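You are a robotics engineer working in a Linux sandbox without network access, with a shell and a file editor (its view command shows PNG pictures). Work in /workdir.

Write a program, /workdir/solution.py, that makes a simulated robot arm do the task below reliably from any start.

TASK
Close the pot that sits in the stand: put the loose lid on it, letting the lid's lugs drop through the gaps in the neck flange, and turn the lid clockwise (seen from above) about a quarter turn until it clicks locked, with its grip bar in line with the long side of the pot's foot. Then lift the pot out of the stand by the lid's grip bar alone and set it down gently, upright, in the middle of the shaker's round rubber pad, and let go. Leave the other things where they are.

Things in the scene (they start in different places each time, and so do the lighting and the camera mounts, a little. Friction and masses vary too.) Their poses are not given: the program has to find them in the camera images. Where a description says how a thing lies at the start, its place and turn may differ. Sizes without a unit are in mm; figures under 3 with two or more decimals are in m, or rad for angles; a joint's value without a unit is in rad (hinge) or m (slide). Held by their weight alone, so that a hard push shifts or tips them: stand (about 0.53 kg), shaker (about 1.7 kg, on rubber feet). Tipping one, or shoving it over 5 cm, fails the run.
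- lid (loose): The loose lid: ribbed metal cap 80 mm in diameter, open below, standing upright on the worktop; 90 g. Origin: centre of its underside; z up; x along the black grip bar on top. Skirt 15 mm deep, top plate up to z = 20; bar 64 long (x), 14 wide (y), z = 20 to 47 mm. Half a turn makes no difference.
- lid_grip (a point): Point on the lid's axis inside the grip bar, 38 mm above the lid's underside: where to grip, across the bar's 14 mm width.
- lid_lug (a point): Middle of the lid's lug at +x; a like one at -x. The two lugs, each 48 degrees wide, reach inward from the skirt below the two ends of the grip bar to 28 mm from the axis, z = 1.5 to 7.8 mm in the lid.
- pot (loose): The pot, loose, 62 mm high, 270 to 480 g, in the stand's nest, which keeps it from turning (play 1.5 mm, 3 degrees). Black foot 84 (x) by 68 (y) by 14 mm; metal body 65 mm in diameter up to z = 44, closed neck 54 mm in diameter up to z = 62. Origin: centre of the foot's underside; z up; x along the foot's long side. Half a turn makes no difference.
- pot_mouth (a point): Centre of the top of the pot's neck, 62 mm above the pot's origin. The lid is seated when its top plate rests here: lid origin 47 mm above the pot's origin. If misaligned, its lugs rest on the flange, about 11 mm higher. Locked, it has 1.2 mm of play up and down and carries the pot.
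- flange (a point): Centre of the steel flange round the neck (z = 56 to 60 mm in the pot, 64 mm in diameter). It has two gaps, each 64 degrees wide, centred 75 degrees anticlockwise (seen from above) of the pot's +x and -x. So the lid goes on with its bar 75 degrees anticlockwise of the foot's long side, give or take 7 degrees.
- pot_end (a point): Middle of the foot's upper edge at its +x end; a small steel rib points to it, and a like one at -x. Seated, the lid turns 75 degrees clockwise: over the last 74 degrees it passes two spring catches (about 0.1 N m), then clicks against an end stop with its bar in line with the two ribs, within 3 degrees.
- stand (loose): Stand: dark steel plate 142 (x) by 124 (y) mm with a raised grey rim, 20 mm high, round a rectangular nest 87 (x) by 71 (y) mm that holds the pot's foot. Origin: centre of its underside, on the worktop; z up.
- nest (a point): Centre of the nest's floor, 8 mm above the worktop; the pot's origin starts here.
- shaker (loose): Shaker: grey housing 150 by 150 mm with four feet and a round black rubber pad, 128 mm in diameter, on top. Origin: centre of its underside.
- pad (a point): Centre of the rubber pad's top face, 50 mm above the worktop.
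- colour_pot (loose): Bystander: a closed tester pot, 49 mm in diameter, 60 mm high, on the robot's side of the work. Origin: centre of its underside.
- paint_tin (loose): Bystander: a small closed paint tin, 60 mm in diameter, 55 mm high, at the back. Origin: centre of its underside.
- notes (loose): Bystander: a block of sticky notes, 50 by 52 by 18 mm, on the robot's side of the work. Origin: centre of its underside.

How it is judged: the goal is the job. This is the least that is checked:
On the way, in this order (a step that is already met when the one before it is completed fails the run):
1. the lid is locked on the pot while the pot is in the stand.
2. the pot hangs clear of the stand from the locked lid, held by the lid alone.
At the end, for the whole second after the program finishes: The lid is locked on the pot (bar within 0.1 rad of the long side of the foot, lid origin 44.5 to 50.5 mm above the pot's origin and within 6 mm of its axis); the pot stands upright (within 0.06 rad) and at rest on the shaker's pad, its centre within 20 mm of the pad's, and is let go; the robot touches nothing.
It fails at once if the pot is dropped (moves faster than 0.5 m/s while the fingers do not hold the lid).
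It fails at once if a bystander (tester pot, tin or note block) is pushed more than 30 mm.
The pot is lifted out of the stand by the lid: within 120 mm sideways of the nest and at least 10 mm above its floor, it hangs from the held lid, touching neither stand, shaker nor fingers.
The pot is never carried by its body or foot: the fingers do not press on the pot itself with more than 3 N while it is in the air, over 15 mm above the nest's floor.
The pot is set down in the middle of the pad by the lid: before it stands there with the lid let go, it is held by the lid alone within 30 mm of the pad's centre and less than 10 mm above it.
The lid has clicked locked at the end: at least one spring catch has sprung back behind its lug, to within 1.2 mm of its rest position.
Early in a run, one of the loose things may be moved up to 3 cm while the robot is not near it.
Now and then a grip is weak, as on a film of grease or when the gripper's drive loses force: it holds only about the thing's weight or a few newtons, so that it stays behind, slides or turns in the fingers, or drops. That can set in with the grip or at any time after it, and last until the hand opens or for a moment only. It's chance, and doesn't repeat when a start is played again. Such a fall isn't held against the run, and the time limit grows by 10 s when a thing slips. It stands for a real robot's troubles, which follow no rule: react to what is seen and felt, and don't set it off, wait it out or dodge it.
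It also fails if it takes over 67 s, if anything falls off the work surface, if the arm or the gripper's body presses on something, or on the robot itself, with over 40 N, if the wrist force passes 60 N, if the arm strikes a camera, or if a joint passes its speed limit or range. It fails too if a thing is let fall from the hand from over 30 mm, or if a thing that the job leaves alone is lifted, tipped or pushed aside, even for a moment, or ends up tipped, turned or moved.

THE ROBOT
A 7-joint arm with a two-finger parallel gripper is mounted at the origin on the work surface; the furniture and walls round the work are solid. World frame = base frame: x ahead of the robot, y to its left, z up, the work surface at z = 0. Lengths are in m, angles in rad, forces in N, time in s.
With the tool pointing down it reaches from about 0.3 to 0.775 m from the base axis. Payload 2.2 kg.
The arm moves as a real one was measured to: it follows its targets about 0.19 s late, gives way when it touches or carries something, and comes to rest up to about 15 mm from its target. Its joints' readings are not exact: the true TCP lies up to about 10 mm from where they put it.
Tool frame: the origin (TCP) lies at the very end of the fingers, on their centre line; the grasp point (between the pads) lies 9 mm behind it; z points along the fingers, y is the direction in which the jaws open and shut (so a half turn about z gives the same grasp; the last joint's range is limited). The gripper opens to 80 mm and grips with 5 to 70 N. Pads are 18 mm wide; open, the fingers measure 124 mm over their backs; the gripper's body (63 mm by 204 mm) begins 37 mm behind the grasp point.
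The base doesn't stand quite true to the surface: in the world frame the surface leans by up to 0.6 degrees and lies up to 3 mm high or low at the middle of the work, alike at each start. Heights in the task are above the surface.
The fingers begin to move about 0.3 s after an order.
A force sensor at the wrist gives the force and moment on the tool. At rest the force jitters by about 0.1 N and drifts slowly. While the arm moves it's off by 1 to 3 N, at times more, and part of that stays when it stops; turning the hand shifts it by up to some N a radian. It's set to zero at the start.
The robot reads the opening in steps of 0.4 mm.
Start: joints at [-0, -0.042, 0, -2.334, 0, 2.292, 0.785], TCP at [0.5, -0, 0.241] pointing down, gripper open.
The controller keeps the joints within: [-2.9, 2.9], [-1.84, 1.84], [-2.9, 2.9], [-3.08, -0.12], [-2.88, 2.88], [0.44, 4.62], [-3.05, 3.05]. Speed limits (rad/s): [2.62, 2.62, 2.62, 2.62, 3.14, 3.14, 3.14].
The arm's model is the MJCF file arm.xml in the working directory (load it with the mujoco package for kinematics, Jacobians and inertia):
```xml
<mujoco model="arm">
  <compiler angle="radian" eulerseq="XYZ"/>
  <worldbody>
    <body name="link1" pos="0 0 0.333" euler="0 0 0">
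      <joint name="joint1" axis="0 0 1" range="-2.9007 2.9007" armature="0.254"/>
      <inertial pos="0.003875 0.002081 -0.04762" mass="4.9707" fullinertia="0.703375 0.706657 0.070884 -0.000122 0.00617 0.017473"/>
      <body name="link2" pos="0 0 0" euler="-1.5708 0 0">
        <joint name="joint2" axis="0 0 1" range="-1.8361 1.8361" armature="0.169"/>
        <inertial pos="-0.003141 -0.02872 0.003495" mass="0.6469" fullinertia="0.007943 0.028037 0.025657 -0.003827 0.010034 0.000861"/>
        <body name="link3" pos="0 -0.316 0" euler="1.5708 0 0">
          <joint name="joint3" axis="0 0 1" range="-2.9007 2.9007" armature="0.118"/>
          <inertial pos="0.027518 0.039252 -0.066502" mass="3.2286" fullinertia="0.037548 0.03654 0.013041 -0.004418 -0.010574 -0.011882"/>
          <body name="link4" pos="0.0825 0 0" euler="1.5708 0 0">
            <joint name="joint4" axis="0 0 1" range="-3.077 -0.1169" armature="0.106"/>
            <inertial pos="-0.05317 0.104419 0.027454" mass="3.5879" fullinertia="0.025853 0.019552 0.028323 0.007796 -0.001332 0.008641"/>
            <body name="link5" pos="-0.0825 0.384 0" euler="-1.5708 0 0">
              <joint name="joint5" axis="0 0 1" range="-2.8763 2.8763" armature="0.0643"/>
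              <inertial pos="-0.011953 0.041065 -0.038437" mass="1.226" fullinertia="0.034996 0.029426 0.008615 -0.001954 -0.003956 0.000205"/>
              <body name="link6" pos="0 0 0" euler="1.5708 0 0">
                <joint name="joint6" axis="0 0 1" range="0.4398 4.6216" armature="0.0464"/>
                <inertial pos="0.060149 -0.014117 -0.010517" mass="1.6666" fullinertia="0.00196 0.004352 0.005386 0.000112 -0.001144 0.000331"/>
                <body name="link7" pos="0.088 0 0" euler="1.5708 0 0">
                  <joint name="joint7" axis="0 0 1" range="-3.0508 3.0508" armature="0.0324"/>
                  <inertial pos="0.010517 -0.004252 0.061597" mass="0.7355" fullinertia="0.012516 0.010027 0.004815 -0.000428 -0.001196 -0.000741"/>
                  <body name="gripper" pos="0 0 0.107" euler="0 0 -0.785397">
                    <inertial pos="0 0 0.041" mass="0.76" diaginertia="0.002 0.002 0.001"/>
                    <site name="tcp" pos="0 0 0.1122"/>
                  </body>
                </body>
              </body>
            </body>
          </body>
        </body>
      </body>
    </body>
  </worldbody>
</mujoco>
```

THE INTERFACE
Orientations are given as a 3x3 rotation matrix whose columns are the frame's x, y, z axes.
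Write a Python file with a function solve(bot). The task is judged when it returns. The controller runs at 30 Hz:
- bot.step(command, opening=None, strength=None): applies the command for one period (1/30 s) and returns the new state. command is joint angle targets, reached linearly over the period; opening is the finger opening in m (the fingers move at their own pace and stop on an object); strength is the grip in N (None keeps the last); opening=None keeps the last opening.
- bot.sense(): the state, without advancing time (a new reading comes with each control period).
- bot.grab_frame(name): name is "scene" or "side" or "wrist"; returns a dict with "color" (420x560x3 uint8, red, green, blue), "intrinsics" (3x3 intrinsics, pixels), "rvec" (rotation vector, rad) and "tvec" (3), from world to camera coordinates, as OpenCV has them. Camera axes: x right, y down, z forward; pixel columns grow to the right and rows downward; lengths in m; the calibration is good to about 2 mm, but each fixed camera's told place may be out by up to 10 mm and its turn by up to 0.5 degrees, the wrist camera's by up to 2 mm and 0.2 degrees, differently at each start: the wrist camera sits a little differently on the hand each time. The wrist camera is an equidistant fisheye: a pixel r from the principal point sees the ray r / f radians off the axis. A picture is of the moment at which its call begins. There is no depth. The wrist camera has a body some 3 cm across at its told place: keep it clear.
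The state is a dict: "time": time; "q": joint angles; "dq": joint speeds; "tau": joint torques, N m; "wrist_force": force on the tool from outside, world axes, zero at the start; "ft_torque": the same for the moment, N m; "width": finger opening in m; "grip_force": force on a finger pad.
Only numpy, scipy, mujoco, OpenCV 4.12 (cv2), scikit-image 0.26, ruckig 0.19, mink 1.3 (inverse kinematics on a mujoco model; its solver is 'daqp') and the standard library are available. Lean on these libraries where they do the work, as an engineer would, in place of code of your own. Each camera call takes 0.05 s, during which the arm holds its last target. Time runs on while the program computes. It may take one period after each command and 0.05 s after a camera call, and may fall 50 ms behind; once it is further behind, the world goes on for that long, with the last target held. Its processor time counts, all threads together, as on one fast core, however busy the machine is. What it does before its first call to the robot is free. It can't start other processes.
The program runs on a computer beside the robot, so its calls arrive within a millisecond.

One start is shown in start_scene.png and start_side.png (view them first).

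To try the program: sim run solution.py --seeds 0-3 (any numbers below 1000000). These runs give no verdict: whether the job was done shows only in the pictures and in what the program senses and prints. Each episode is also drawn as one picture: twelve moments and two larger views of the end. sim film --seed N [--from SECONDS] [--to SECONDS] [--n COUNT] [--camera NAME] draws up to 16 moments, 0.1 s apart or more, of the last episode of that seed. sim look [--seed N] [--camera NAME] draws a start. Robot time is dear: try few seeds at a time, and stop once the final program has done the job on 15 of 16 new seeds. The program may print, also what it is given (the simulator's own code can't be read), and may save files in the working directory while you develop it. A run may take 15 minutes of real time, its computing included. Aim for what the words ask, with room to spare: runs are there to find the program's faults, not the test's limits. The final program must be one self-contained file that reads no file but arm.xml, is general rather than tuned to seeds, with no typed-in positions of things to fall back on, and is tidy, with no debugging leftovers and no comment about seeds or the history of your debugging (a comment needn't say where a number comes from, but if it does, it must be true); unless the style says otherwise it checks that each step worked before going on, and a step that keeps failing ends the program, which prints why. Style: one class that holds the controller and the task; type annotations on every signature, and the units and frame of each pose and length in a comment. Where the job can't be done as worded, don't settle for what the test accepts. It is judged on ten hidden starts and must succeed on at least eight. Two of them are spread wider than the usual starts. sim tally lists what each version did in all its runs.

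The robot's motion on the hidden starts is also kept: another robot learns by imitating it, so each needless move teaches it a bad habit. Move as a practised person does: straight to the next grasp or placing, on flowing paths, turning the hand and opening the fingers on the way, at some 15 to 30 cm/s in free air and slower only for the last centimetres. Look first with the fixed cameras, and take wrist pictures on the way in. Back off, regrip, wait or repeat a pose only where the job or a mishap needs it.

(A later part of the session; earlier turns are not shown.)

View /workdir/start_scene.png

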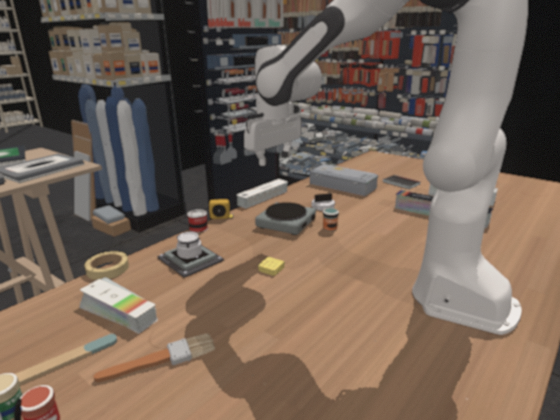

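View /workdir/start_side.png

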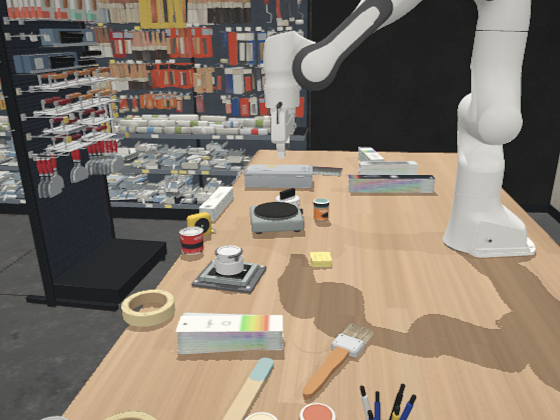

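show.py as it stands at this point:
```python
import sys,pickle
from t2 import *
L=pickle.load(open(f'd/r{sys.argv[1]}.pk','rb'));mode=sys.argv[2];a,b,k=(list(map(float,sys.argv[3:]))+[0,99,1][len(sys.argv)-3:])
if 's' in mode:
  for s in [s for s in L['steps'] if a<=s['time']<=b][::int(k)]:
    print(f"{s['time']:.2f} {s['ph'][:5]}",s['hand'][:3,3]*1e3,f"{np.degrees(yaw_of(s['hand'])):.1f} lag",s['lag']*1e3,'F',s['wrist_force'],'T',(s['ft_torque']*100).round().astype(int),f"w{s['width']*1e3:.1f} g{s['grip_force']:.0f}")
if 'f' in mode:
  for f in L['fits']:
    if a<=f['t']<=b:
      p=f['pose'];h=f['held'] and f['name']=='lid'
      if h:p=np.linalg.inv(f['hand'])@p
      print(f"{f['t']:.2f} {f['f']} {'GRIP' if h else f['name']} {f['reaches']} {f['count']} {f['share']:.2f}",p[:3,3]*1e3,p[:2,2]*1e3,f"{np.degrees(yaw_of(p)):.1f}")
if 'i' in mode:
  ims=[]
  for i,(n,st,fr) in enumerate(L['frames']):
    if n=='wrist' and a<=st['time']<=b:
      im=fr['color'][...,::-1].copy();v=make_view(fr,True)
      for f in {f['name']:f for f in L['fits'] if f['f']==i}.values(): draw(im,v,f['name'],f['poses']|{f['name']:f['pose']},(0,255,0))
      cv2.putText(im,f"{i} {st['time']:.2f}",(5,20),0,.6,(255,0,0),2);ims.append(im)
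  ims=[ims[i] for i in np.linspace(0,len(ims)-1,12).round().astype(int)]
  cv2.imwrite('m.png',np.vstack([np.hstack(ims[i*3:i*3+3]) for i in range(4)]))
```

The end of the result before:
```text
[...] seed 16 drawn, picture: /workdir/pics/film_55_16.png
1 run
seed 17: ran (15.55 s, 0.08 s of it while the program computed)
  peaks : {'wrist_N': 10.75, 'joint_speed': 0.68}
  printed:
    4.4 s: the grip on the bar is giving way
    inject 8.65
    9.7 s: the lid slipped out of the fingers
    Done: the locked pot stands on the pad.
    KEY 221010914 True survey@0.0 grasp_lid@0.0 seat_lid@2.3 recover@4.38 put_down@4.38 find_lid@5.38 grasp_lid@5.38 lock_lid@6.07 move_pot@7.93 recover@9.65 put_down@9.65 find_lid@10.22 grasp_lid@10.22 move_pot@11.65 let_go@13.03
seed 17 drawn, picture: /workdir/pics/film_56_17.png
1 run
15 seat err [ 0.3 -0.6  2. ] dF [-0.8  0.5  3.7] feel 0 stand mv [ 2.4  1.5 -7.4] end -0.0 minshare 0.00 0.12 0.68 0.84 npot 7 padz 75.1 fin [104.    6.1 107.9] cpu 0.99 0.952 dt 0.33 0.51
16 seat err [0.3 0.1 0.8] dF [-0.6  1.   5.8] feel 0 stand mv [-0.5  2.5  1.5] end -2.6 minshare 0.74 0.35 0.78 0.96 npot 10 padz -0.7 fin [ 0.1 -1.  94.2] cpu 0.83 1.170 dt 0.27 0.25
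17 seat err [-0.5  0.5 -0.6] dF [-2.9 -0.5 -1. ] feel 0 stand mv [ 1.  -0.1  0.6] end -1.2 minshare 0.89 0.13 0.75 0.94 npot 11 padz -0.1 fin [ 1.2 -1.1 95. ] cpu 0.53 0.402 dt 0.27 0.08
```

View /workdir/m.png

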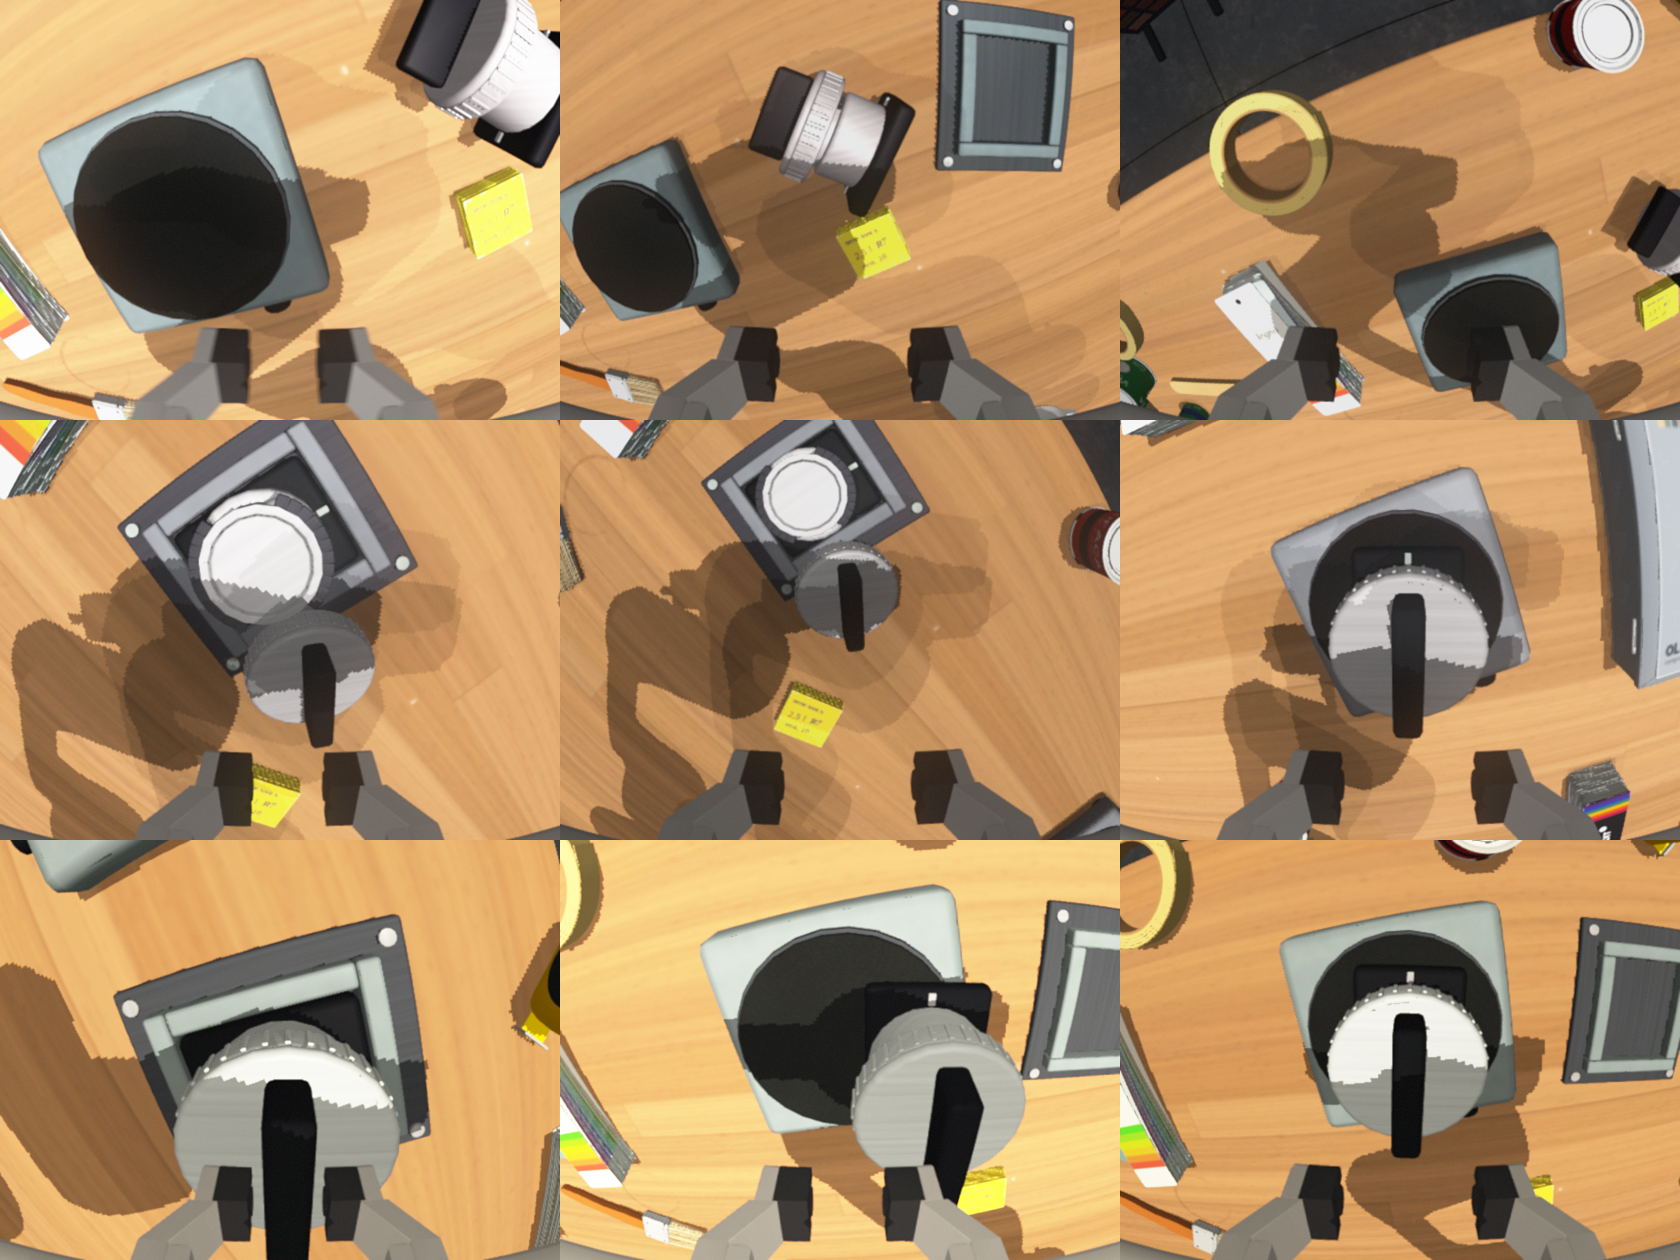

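```bash
cd /workdir; python - <<'E'
import pickle
for k in(10,17): print([round(s['grip_force']) for s in pickle.load(open(f'd/r{k}.pk','rb'))['steps'] if 1.7<s['time']<5.6])
E
python show.py 17 s 4.2 6.2 3; python show.py 17 f 4 6.1|grep -v stand; awk 'length>100{print FILENAME":"FNR}' solution.py; sed -n '375,$p' solution.py | head -330
```

```text
[0, 0, 0, 0, 60, 60, 60, 60, 60, 23, 18, 17, 17, 17, 17, 17, 17, 17, 17, 17, 17, 17, 17, 17, 17, 17, 17, 17, 17, 17, 17, 17, 17, 17, 17, 17, 17, 17, 17, 17, 17, 17, 17, 17, 17, 17, 17, 17, 17, 17, 17, 17, 17, 17, 17, 17, 17, 17, 17, 17, 17, 17, 17, 17, 17, 17, 17, 17, 17, 17, 17, 17, 17, 17, 17, 17, 17, 17, 17, 17, 17, 17, 17, 17, 17, 17, 17, 17, 17, 17, 17, 14, 18, 17, 15, 15, 16, 16, 16, 17]
[0, 0, 0, 0, 0, 0, 0, 0, 0, 0, 0, 0, 0, 0, 0, 0, 0, 70, 70, 70, 70, 70, 70, 70, 70, 70, 70, 70, 70, 70, 70, 70, 70, 70, 70, 70, 70, 52, 17, 8, 6, 70, 70, 70, 70, 70, 70, 70, 70, 70, 70, 70, 70, 70, 70, 70, 70, 70, 70, 70, 70, 70, 70, 70, 70, 70, 70, 70, 70, 70, 70, 70, 70, 70, 70, 70, 70, 70, 70, 70, 70, 70, 70, 70, 70, 70, 70, 70, 70, 70, 70, 70, 70, 0, 0, 0, 0, 0, 0, 0, 0]
4.20 seat_ [574.3   9.  117.1] 68.6 lag [-0.4 -0.7  1.   1.4  0.2 -0.6] F [-1.4 -0.3 -1.2] T [ 9  0 -6] w13.6 g70
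4.30 seat_ [574.7  10.1 107.8] 68.7 lag [ 0.1 -0.7  1.6  1.  -1.6 -1. ] F [-1.1 -0.7 -1.6] T [ 4 -3 -6] w13.6 g70
4.45 put_d [574.9   8.7 101.4] 68.6 lag [ 0.1  0.5  1.2  0.6 -0.7  1.7] F [-1.2 -1.2 -1.1] T [ 0  0 -7] w13.6 g70
4.55 put_d [574.9   8.8  98.9] 68.7 lag [ 0.1  0.5  0.5  0.1 -0.9  2.3] F [-1.  -1.7 -0.9] T [ 2 -4 -7] w13.6 g70
4.65 put_d [575.1   8.8  96.7] 68.7 lag [-0.   0.5 -0.2 -0.1  0.1  2.6] F [-1.2 -1.  -1.1] T [ 2 -2 -6] w13.6 g70
4.75 put_d [574.9   8.8  94. ] 68.7 lag [ 0.2  0.5 -0.5 -0.3 -0.4  2.6] F [-1.2 -0.8 -0.9] T [ 3 -2 -6] w13.6 g70
4.85 put_d [574.9   8.9  91. ] 68.7 lag [ 0.1  0.4 -0.5 -0.4  0.4  2.6] F [-0.4 -0.4 -0.3] T [26 -6 -5] w13.6 g70
4.95 put_d [574.9   9.   88. ] 68.7 lag [ 0.2  0.3 -0.5 -0.6  0.7  2.3] F [-0.8  0.2 -0.8] T [22 -5 -5] w13.6 g70
5.05 put_d [575.1   9.1  86.7] 68.7 lag [ 0.   0.2 -0.8 -0.7  1.5  2.1] F [-0.9 -0.6 -0.8] T [13 -6 -5] w13.6 g70
5.15 put_d [575.1   9.1  86.8] 68.7 lag [-0.1  0.2 -1.2 -0.7  1.5  2.1] F [-1.2 -0.6 -0.5] T [15 -5 -5] w13.6 g70
5.25 put_d [575.1   9.1  86.8] 68.7 lag [-0.1  0.2 -1.1 -0.7  1.5  2.1] F [-1.  -0.5 -0.8] T [14 -6 -6] w13.6 g70
5.35 put_d [575.1   9.1  86.8] 68.7 lag [-0.1  0.2 -1.2 -0.7  1.6  2.1] F [-1.3 -0.8 -0. ] T [ 4  0 -5] w19.9 g0
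5.50 grasp [575.1   9.1  86.8] 68.7 lag [-0.2  0.2 -0.2 -0.2  1.5  2.1] F [-1.2 -1.   0. ] T [ 3 -1 -6] w34.3 g0
5.60 grasp [575.    9.2  86.5] 68.8 lag [-0.5  0.5 -1.5  2.5  0.9  0.5] F [-1.2 -1.1  0.5] T [ 1 -2 -6] w41.0 g0
5.70 grasp [574.5   9.6  84.8] 68.9 lag [-0.2  0.2 -1.3 -0.5  0.7 -1.2] F [-1.1 -1.1  0.3] T [-1 -4 -6] w41.7 g0
5.80 grasp [573.9   9.6  82.6] 68.9 lag [ 0.4  0.3  0.4 -0.2 -1.4 -1.2] F [-1.4 -1.  -0.6] T [ 2  2 -6] w38.6 g0
5.90 grasp [573.9   9.6  82.6] 68.9 lag [ 0.4  0.3  0.4 -0.  -1.5 -1.2] F [-1.  -1.   0.3] T [ 2 -6 -6] w29.6 g0
6.00 grasp [573.9   9.6  82.6] 68.9 lag [ 0.4  0.3  0.3  0.  -1.5 -1.2] F [-0.9 -0.9  0. ] T [ 0 -2 -5] w19.5 g0
6.15 lock_ [573.9   9.6  82.6] 68.9 lag [ 0.4  0.3  0.3  0.  -1.5 -1.2] F [-1.3 -0.9  0.9] T [-1 -4 -5] w13.6 g70
4.05 16 GRIP (8, 4) 68 0.91 [  0.8   1.2 -31.1] [ 0.1 -0.5] -0.0
4.05 16 pot (5, 3) 27 0.93 [574.5   9.    6.6] [-2.8 12.8] -6.3
4.30 17 GRIP (8, 4) 63 0.86 [  0.6   1.2 -31.2] [ 0.1 -0.6] -0.0
4.30 17 pot (5, 3) 16 1.00 [574.4   9.3   6.9] [-3.5 13.4] -6.2
5.38 18 lid (22, 14) 77 0.86 [574.5   9.9  55. ] [-8.   4.6] 68.8
5.38 18 lid (10, 6) 83 0.88 [574.4   9.7  54.8] [-5.3  5.3] 68.9
5.38 18 lid (5, 3) 82 0.88 [574.4   9.7  54.9] [-4.9  6.5] 68.8
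5.38 18 lid (22, 14) 77 0.84 [574.6  10.   54.9] [-11.5  -2.6] 68.8
5.38 18 lid (10, 6) 83 0.89 [574.5   9.9  54.6] [-8.2 -3.6] 68.9
5.38 18 lid (5, 3) 83 0.90 [574.5  10.   54.7] [-8.5 -5.6] 68.8
5.38 18 lid (22, 14) 75 0.85 [574.6   9.9  55.2] [-8.2  4.8] 68.8
5.38 18 lid (10, 6) 83 0.88 [574.4   9.7  54.8] [-5.1  5.9] 68.9
5.38 18 lid (5, 3) 82 0.88 [574.4   9.7  54.9] [-4.9  6.8] 68.8
5.38 18 lid (22, 14) 75 0.85 [574.5   9.9  54.8] [-9.7 -2.4] 68.8
5.38 18 lid (10, 6) 84 0.89 [574.5   9.9  54.7] [-9.4 -4.3] 68.8
5.38 18 lid (5, 3) 84 0.89 [574.5  10.   54.7] [-8.2 -4.9] 68.8
6.07 19 GRIP (8, 4) 62 0.84 [  0.5   1.2 -27.6] [-0.1  0.2] 0.0
solution.py:113
solution.py:211
solution.py:325
solution.py:335
solution.py:786
solution.py:820
solution.py:874
solution.py:909
solution.py:930
        pull = belief @ difference(prior, pose)
        misses = offsets[found]
        for scale in np.geomspace(reach, max(0.6, reach / 8), 5):
            weighted = jacobian.T / (1 + (misses / scale) ** 2) / EDGE_NOISE ** 2
            information = weighted @ jacobian + belief
            change = np.linalg.solve(information, weighted @ offsets[found] + pull)
            misses = offsets[found] - jacobian @ change
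        pose = nudged(pose, change)
    tolerance = np.maximum(1.5, 0.0006 * np.linalg.norm(gains[found], axis=1))  # pixels
    return SimpleNamespace(pose=pose, spread=np.linalg.inv(information), count=len(offsets),
                           share=np.sum(abs(misses) < tolerance) / len(offsets))


PERIOD, PICTURE_TIME, PICTURE_GAP = 1 / 30, 0.05, 0.2  # s
HAND_IN_TOOL = np.diag([1.0, -1.0, -1.0, 1.0])

# The arm's response, modelled on recorded free motion: a delayed spring and damper at the joints
# and at the flange (N/m then N m/rad), with dry friction and a steady load in each joint (N m).
DELAY = 0.07
JOINT_SPRING = np.array([40, 30, 50, 25, 35, 25, 10.0])
JOINT_DAMPER = np.array([4.3, 6.2, 5.3, 5.5, 3.5, 2.5, 1.22])
FLANGE_SPRING = np.repeat([400.0, 15.0], 3)
FLANGE_DAMPER = np.repeat([37.0, 2.0], 3)
JOINT_FRICTION = np.array([1.06, 0.55, 0.87, 0.65, 0.8, 0.74, 0.31])
JOINT_LOAD = np.array([0.17, -0.45, 0.0, -0.18, 0.04, 0.08, -0.04])
FRICTION_PER_GRAVITY = np.array([0, 0.018, 0, 0.006, 0, 0, 0])  # shares of the gravity torque
LOAD_PER_GRAVITY = np.array([0, 0.021, 0, 0.059, 0, 0, 0])

# Hand coordinates are x, y, z of the TCP (m, world), the lean about world x and y, and the yaw
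# (rad, not wrapped). Speeds are given for four groups of them: level, vertical, lean, yaw.
GROUPS = (slice(0, 2), slice(2, 3), slice(3, 5), slice(5, 6))
FREE_SPEED = (0.28, 0.22, 0.6, 1.7)  # m/s, rad/s
BRAKING = (0.6, 0.6, 2.0, 4.0)  # m/s^2, rad/s^2

PAD = make_pose((0, 0, 0.05))  # centre of the pad's top, shaker frame
RIB = np.array([0.038, 0.0, 0.015])  # middle of the steel rib on the foot, pot frame
HAND_ON_LID = make_pose((0, 0, 0.028))  # hand pose for the grasp, lid frame
BAR_WIDTH, OPENING = 0.014, 0.042  # m
GRIP_FORCE, LID_WEIGHT, POT_WEIGHT = 70.0, 0.9, 3.7  # N
FEELING_FORCE = 5.0  # N, on the flange
TURNING_FORCE = 12.0  # N; pressing keeps the loose stand from turning with the lid
BLOCKED_FORCE = 32.0  # N
STOP_TORQUE = 0.06  # N m, sudden rise that marks the end stop
ROUGH_SPREAD = np.diag([0.01, 0.01, 0.006, 0.012, 0.012, 0.15]) ** 2  # m, rad, world axes
FALLEN_SPREAD = np.diag([0.01, 0.01, 0.015, 0.2, 0.2, 0.2]) ** 2
# Shares of the edge points that must agree to follow a thing, to find it, and to find it again.
GOOD_SHARE, SURE_SHARE, REFOUND_SHARE = 0.55, 0.65, 0.72
LEAST_EDGE_POINTS = {"lid": 40, "stand": 80, "shaker": 75}
MAX_ATTEMPTS = 6


def hand_pose(coordinates: Array) -> Array:
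    """Pose of the hand at the given hand coordinates."""
    return nudged(make_pose(coordinates[:3], coordinates[5]), np.r_[0, 0, 0, coordinates[3:5], 0])


def hand_coordinates(pose: Array, near: float) -> Array:
    """Hand coordinates of a hand pose, with the yaw within half a turn of near (rad)."""
    lean = unit(np.cross(UP, pose[:3, 2])) * tilt_of(pose)
    yaw = yaw_of(nudged(pose, np.r_[0, 0, 0, -lean]))
    return np.r_[pose[:3, 3], lean[:2], near + wrap(yaw - near, 2 * np.pi)]


def facing(pose: Array, yaw: float) -> Array:
    """The pose or its half-turned twin, whichever heads nearer to yaw (rad)."""
    return pose if np.cos(yaw_of(pose) - yaw) > 0 else pose @ make_pose(yaw=np.pi)


def reachable_yaws(pose: Array, turn: float = 0.0) -> Array:
    """Hand yaws (rad) along the pose's x that leave the last joint room for a clockwise turn."""
    yaws = yaw_of(pose) + np.pi * np.arange(-2, 3)
    last_joint = np.pi / 4 + np.arctan2(pose[1, 3], pose[0, 3]) - yaws
    return yaws[(last_joint > -2.6) & (last_joint + turn < 2.6)]


class PotCloser:
    """Controller and task. A step that goes wrong raises RuntimeError, and run() recovers."""

    def __init__(self, bot: Any) -> None:
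        cv2.setNumThreads(1)
        self.bot = bot
        self.scene = build_scene()
        self.model = mujoco.MjModel.from_xml_path("arm.xml")
        self.data = mujoco.MjData(self.model)  # the arm as measured
        self.planned = mink.Configuration(self.model)  # the arm as it should be
        self.tool_task = mink.FrameTask("tcp", "site", position_cost=1.0, orientation_cost=0.3)
        self.elbow_task = mink.PostureTask(self.model, cost=[0, 0, 0.02, 0, 0, 0, 0])
        self.elbow_task.set_target(np.zeros(7))
        self.smoother = ruckig.Ruckig(6)
        self.motion = ruckig.InputParameter(6)  # in hand coordinates
        self.motion.control_interface = ruckig.ControlInterface.Velocity
        self.motion.synchronization = ruckig.Synchronization.No
        self.motion.max_acceleration = [1.0, 1.0, 1.0, 4.0, 4.0, 7.0]
        self.motion.max_jerk = [12.0, 12.0, 12.0, 50.0, 50.0, 90.0]

        self.forces = deque(maxlen=15)  # recent upward wrist forces, N
        self.read(bot.sense())
        self.planned.update(self.state["q"])
        self.motion.current_position = hand_coordinates(self.hand, 0.0)
        self.clock = self.state["time"]  # s, up to which the motion is planned
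        self.history = deque([np.r_[self.clock, self.state["q"], np.zeros(7)]], maxlen=10)
        self.trim = np.zeros(7)  # integral joint torques, N m
        self.lag = np.zeros(6)  # planned minus measured hand pose: m, rad, world axes
        self.yielding = np.zeros(6, bool)  # world axes along which the hand gives way
        self.lift_force = 0.0  # N, upward at the TCP
        self.opening = OPENING
        self.picture_time = -np.inf  # s

        self.hand_in_camera = np.eye(4)  # hand pose, wrist camera frame
        self.poses: dict[str, Array] = {}  # of the things, world
        self.spreads: dict[str, Array] = {}  # covariances, of the things the wrist camera has found
        self.grip: Array | None = None  # lid pose, hand frame, while it is held
        self.first_grip = np.eye(4)  # the same, as the fingers closed
        self.grip_seen = True  # whether the last picture showed the lid in the fingers
        self.support = self.here  # hand coordinates at which the held lid can safely be let go
        self.locked = False
        self.pot_hangs = False  # whether the pot has been seen to hang from the lid
        self.empty_force = 0.0  # N, upward wrist force just before the grasp

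    # ---- Arm control ----

    @property
    def here(self) -> Array:
        """The planned hand coordinates."""
        return np.array(self.motion.current_position)

    def read(self, state: dict) -> None:
        """Take in a new robot state; self.hand becomes the measured hand pose (world)."""
        self.state = state
        self.forces.append(state["wrist_force"][2])
        self.data.qpos[:] = state["q"]
        mujoco.mj_kinematics(self.model, self.data)
        tool = make_pose(self.data.site("tcp").xpos)
        tool[:3, :3] = self.data.site("tcp").xmat.reshape(3, 3)
        self.hand = tool @ HAND_IN_TOOL

    def jacobians(self) -> tuple[Array, Array, Array]:
        """Planned world Jacobians of flange and TCP, and the TCP's inverse with joint 3 still."""
        model, data = self.model, self.planned.data
        flange, tip = np.zeros((2, 6, 7))
        mujoco.mj_jacBody(model, data, flange[:3], flange[3:], model.body("gripper").id)
        mujoco.mj_jacSite(model, data, tip[:3], tip[3:], model.site("tcp").id)
        return flange, tip, np.linalg.pinv(tip * [1, 1, 0, 1, 1, 1, 1])

    def steer(self, goal: Array, speeds: Sequence[float] = FREE_SPEED, lead: float = 0.0) -> None:
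        """Move towards goal (hand coordinates) for one period, planning lead (s) beyond it."""
        velocity = np.zeros(6)
        for group, speed, braking in zip(GROUPS, speeds, BRAKING):
            way = (goal - self.here)[group]
            ease = braking / 9
            stoppable = np.sqrt(2 * braking * np.linalg.norm(way) + ease ** 2) - ease
            velocity[group] = unit(way) * min(speed, stoppable)
        self.motion.target_velocity = velocity
        state = self.bot.sense()
        until = state["time"] + PERIOD + lead
        trajectory = ruckig.Trajectory(6)
        self.smoother.calculate(self.motion, trajectory)
        (self.motion.current_position, self.motion.current_velocity,
         self.motion.current_acceleration) = trajectory.at_time(np.clip(until - self.clock, 0, 0.1))
        self.clock = until
        self.read(self.bot.step(self.joint_targets(state), self.opening, GRIP_FORCE))

    def joint_targets(self, state: dict) -> Array:
        """Joint targets (rad) at which the soft arm exerts the torques that the plan needs."""
        self.tool_task.set_target(mink.SE3.from_matrix(hand_pose(self.here) @ HAND_IN_TOOL))
        for _ in range(2):
            step = mink.solve_ik(self.planned, [self.tool_task, self.elbow_task], 1.0, "daqp", 1e-6)
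            self.planned.integrate_inplace(step, 1.0)
        mujoco.mj_forward(self.model, self.planned.data)
        flange, tip, inverse = self.jacobians()
        speed = inverse @ self.motion.current_velocity
        self.history.append(np.r_[self.clock, self.planned.q, speed])
        times, *columns = np.array(self.history).T
        due = np.array([np.interp(state["time"] - DELAY, times, column) for column in columns])
        error, speed_error = due[:7] - state["q"], due[7:] - state["dq"]
        self.lag = tip @ error
        give = inverse @ (self.yielding * self.lag)
        error -= give
        speed_error -= inverse @ (self.yielding * (tip @ speed_error))

        spring = np.diag(JOINT_SPRING) + flange.T * FLANGE_SPRING @ flange
        damper = np.diag(JOINT_DAMPER) + flange.T * FLANGE_DAMPER @ flange
        if not self.yielding.any():
            self.trim = np.clip(self.trim + 2.5 * PERIOD * spring @ error,
                                -2 * JOINT_FRICTION, 2 * JOINT_FRICTION)
        torque = np.zeros(7)
        mujoco.mj_mulM(self.model, self.planned.data, torque,
                       inverse @ self.motion.current_acceleration)
        gravity = self.planned.data.qfrc_bias
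        friction = JOINT_FRICTION + FRICTION_PER_GRAVITY * abs(gravity)
        torque += damper @ speed + JOINT_LOAD + LOAD_PER_GRAVITY * gravity
        torque += self.lift_force * tip[2] + self.trim
        torque += 0.95 * friction * np.tanh((speed + 3 * (error + 0.09 * speed_error)) / 0.01)
        return (self.planned.q - give + 0.6 * error + 0.09 * speed_error
                + np.linalg.solve(spring, torque))

    def give_way(self, axes: Sequence[int], lift_force: float) -> None:
        """Yield along these world axes and exert lift_force (N); others hold where they got to."""
        shift = self.yielding * self.lag
        joint_shift = self.jacobians()[2] @ shift
        for entry in self.history:
            entry[1:8] -= joint_shift
        self.motion.current_position = self.here - shift
        self.lag -= shift
        self.yielding = np.isin(np.arange(6), axes)
        self.lift_force = lift_force

    def within(self, seconds: float, failure: str) -> Iterator[float]:
        """Yield the time spent (s) again and again; raise the failure once it passes seconds."""
        start = self.state["time"]
        while self.state["time"] - start < seconds:
            yield self.state["time"] - start
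        raise RuntimeError(failure)

    def touching(self) -> bool:
        """Whether a slow descent has met something."""
        push = min(self.forces[-1], self.forces[-3]) - np.median(self.forces)  # N
        return push > 3.0 or self.lag[2] < -0.003

    # ---- Looking ----

    def survey(self) -> None:
        """Find stand, shaker and lid roughly with the fixed cameras."""
        self.wrist_view()  # taken at rest, it tells where the camera sits on the hand
        views = self.fixed_views()
        poses = {}
        for name in BOUNDS:
            found = locate(self.scene, views, name, 0.0, poses)
            if not found or found[0][0] < LEAST_MATCH:
                raise LookupError(f"the fixed cameras do not show the {name}")
            poses[name] = found[0][1]
        self.poses = poses | {"pot": poses["stand"] @ POT_IN_STAND}

    def fixed_views(self) -> list[View]:
        """New pictures from both fixed cameras."""
        return [make_view(self.bot.grab_frame(name), False) for name in ("scene", "side")]

    def wrist_view(self) -> View:
        """A new wrist picture, with the hand's and the fingers' poses (world) at that moment."""
        self.read(self.bot.sense())
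        self.picture_time = self.state["time"]
        view = make_view(self.bot.grab_frame("wrist"), True)
        camera = make_pose(view.eye)
        camera[:3, :3] = view.rotation.T
        if not self.poses:  # the arm has not moved yet
            self.hand_in_camera = np.linalg.inv(camera) @ self.hand
        view.hand = camera @ self.hand_in_camera
        view.fingers = {name: view.hand @ make_pose((0, side * self.state["width"] / 2, 0))
                        for name, side in (("left", 1), ("right", -1))}
        return view

    def moved(self, name: str, pose: Array) -> dict[str, Array]:
        """All poses after one thing moves to pose; the pot goes with what it is attached to."""
        poses = self.poses | {name: pose}
        if name == ("lid" if self.locked else "stand"):
            poses["pot"] = pose @ np.linalg.inv(self.poses[name]) @ self.poses["pot"]
        return poses

    def refine(self, view: View, name: str, prior: Array, spread: Array,
               *rounds: Sequence[int]) -> SimpleNamespace:
        """Fit a thing's edges, working out anew which are visible for each round of reaches."""
        result = SimpleNamespace(pose=prior)
        for reaches in rounds:
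            poses = self.moved(name, result.pose) | view.fingers
            result = fit(self.scene, view, name, poses, prior, spread, reaches)
        return result

    def track(self, view: View, name: str) -> bool:
        """Update a resting thing's pose from a wrist picture; search for it if it has moved."""
        pose = self.poses[name]
        column, row = project(view, pose[:3, 3] + BOUNDS[name][0] * UP)
        if not (30 < column < 530 and 10 < row < 380):
            return False
        result = SimpleNamespace(share=0.0, count=0)
        if name in self.spreads:
            drift = np.diag([0.0007] * 3 + [0.001, 0.001, 0.004]) ** 2  # of the arm's own errors
            result = self.refine(view, name, pose, self.spreads[name] + drift, (7, 3))
        if result.share < GOOD_SHARE:
            blank_out(view, view.fingers | {key: self.poses[key] for key in self.carried()})
            for turn, doubt in ((0.0, 0.0), (np.pi / 2, 0.15)):
                turns = turn + np.array([-0.5, 0, 0.5] if name == "lid" else [0])
                guess = search(self.scene, view, name, pose, 0.066, turns)
                guess = search(self.scene, view, name, guess, 0.012, (-0.17, 0, 0.17))
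                found = self.refine(view, name, guess, ROUGH_SPREAD, (16, 9), (6, 3))
                if found.share - doubt > max(result.share, SURE_SHARE):
                    result = found
                    break
        if result.share < GOOD_SHARE or result.count < LEAST_EDGE_POINTS[name]:
            return False
        if not self.spreads:  # the fixed cameras err much alike for all things
            shift = make_pose(0.6 * (result.pose - self.poses[name])[:3, 3] * [1, 1, 0])
            self.poses = {key: shift @ rough for key, rough in self.poses.items()}
        self.poses, self.spreads[name] = self.moved(name, result.pose), result.spread
        return True

    def carried(self) -> tuple[str, ...]:
        """The things that move with the hand."""
        return () if self.grip is None else ("lid", "pot") if self.locked else ("lid",)

    def track_pot(self, view: View) -> None:
        """Update where the pot sits within the play of its nest."""
        play = np.diag([0.001, 0.001, 0.0002, 0.001, 0.001, 0.025]) ** 2  # m, rad
        spread = self.spreads.get("pot", play) + 0.03 * play
        result = self.refine(view, "pot", self.poses["pot"], spread, (5, 3))
        if result.share > GOOD_SHARE:
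            self.poses["pot"], self.spreads["pot"] = result.pose, result.spread

    def track_grip(self, view: View) -> None:
        """Measure how the lid sits in the fingers."""
        lid = view.hand @ self.grip
        spread = np.diag([0.001] * 3 + [0.002] * 3) ** 2  # m, rad
        result = self.refine(view, "lid", lid, spread, (8, 4))
        if result.share < 0.7:
            slipped = self.refine(view, "lid", lid, FALLEN_SPREAD, (28, 16), (10, 4))
            if slipped.share > result.share + 0.1:
                result = slipped
        self.grip_seen = result.share > 0.45
        if self.grip_seen:
            self.grip = np.linalg.inv(view.hand) @ result.pose
            self.poses = self.moved("lid", result.pose)

    def pot_under_lid(self, view: View) -> bool:
        """Whether the foot's bright rib shows on black, in line with the held lid's bar."""
        pot = self.poses["lid"] @ np.linalg.inv(LOCKED_LID)
        across = np.arange(-12, 13) / 1000  # m, pot y
        points = (RIB + np.outer(across, [0, 1, 0])) @ pot[:3, :3].T + pot[:3, 3]
        light = cv2.remap(view.edges, np.float32(project(view, points))[None], None,
                          cv2.INTER_LINEAR)[0, :, 0]
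        return light[abs(across) < 0.003].max() > 1.3 * light[abs(across) > 0.006].max() + 5
```

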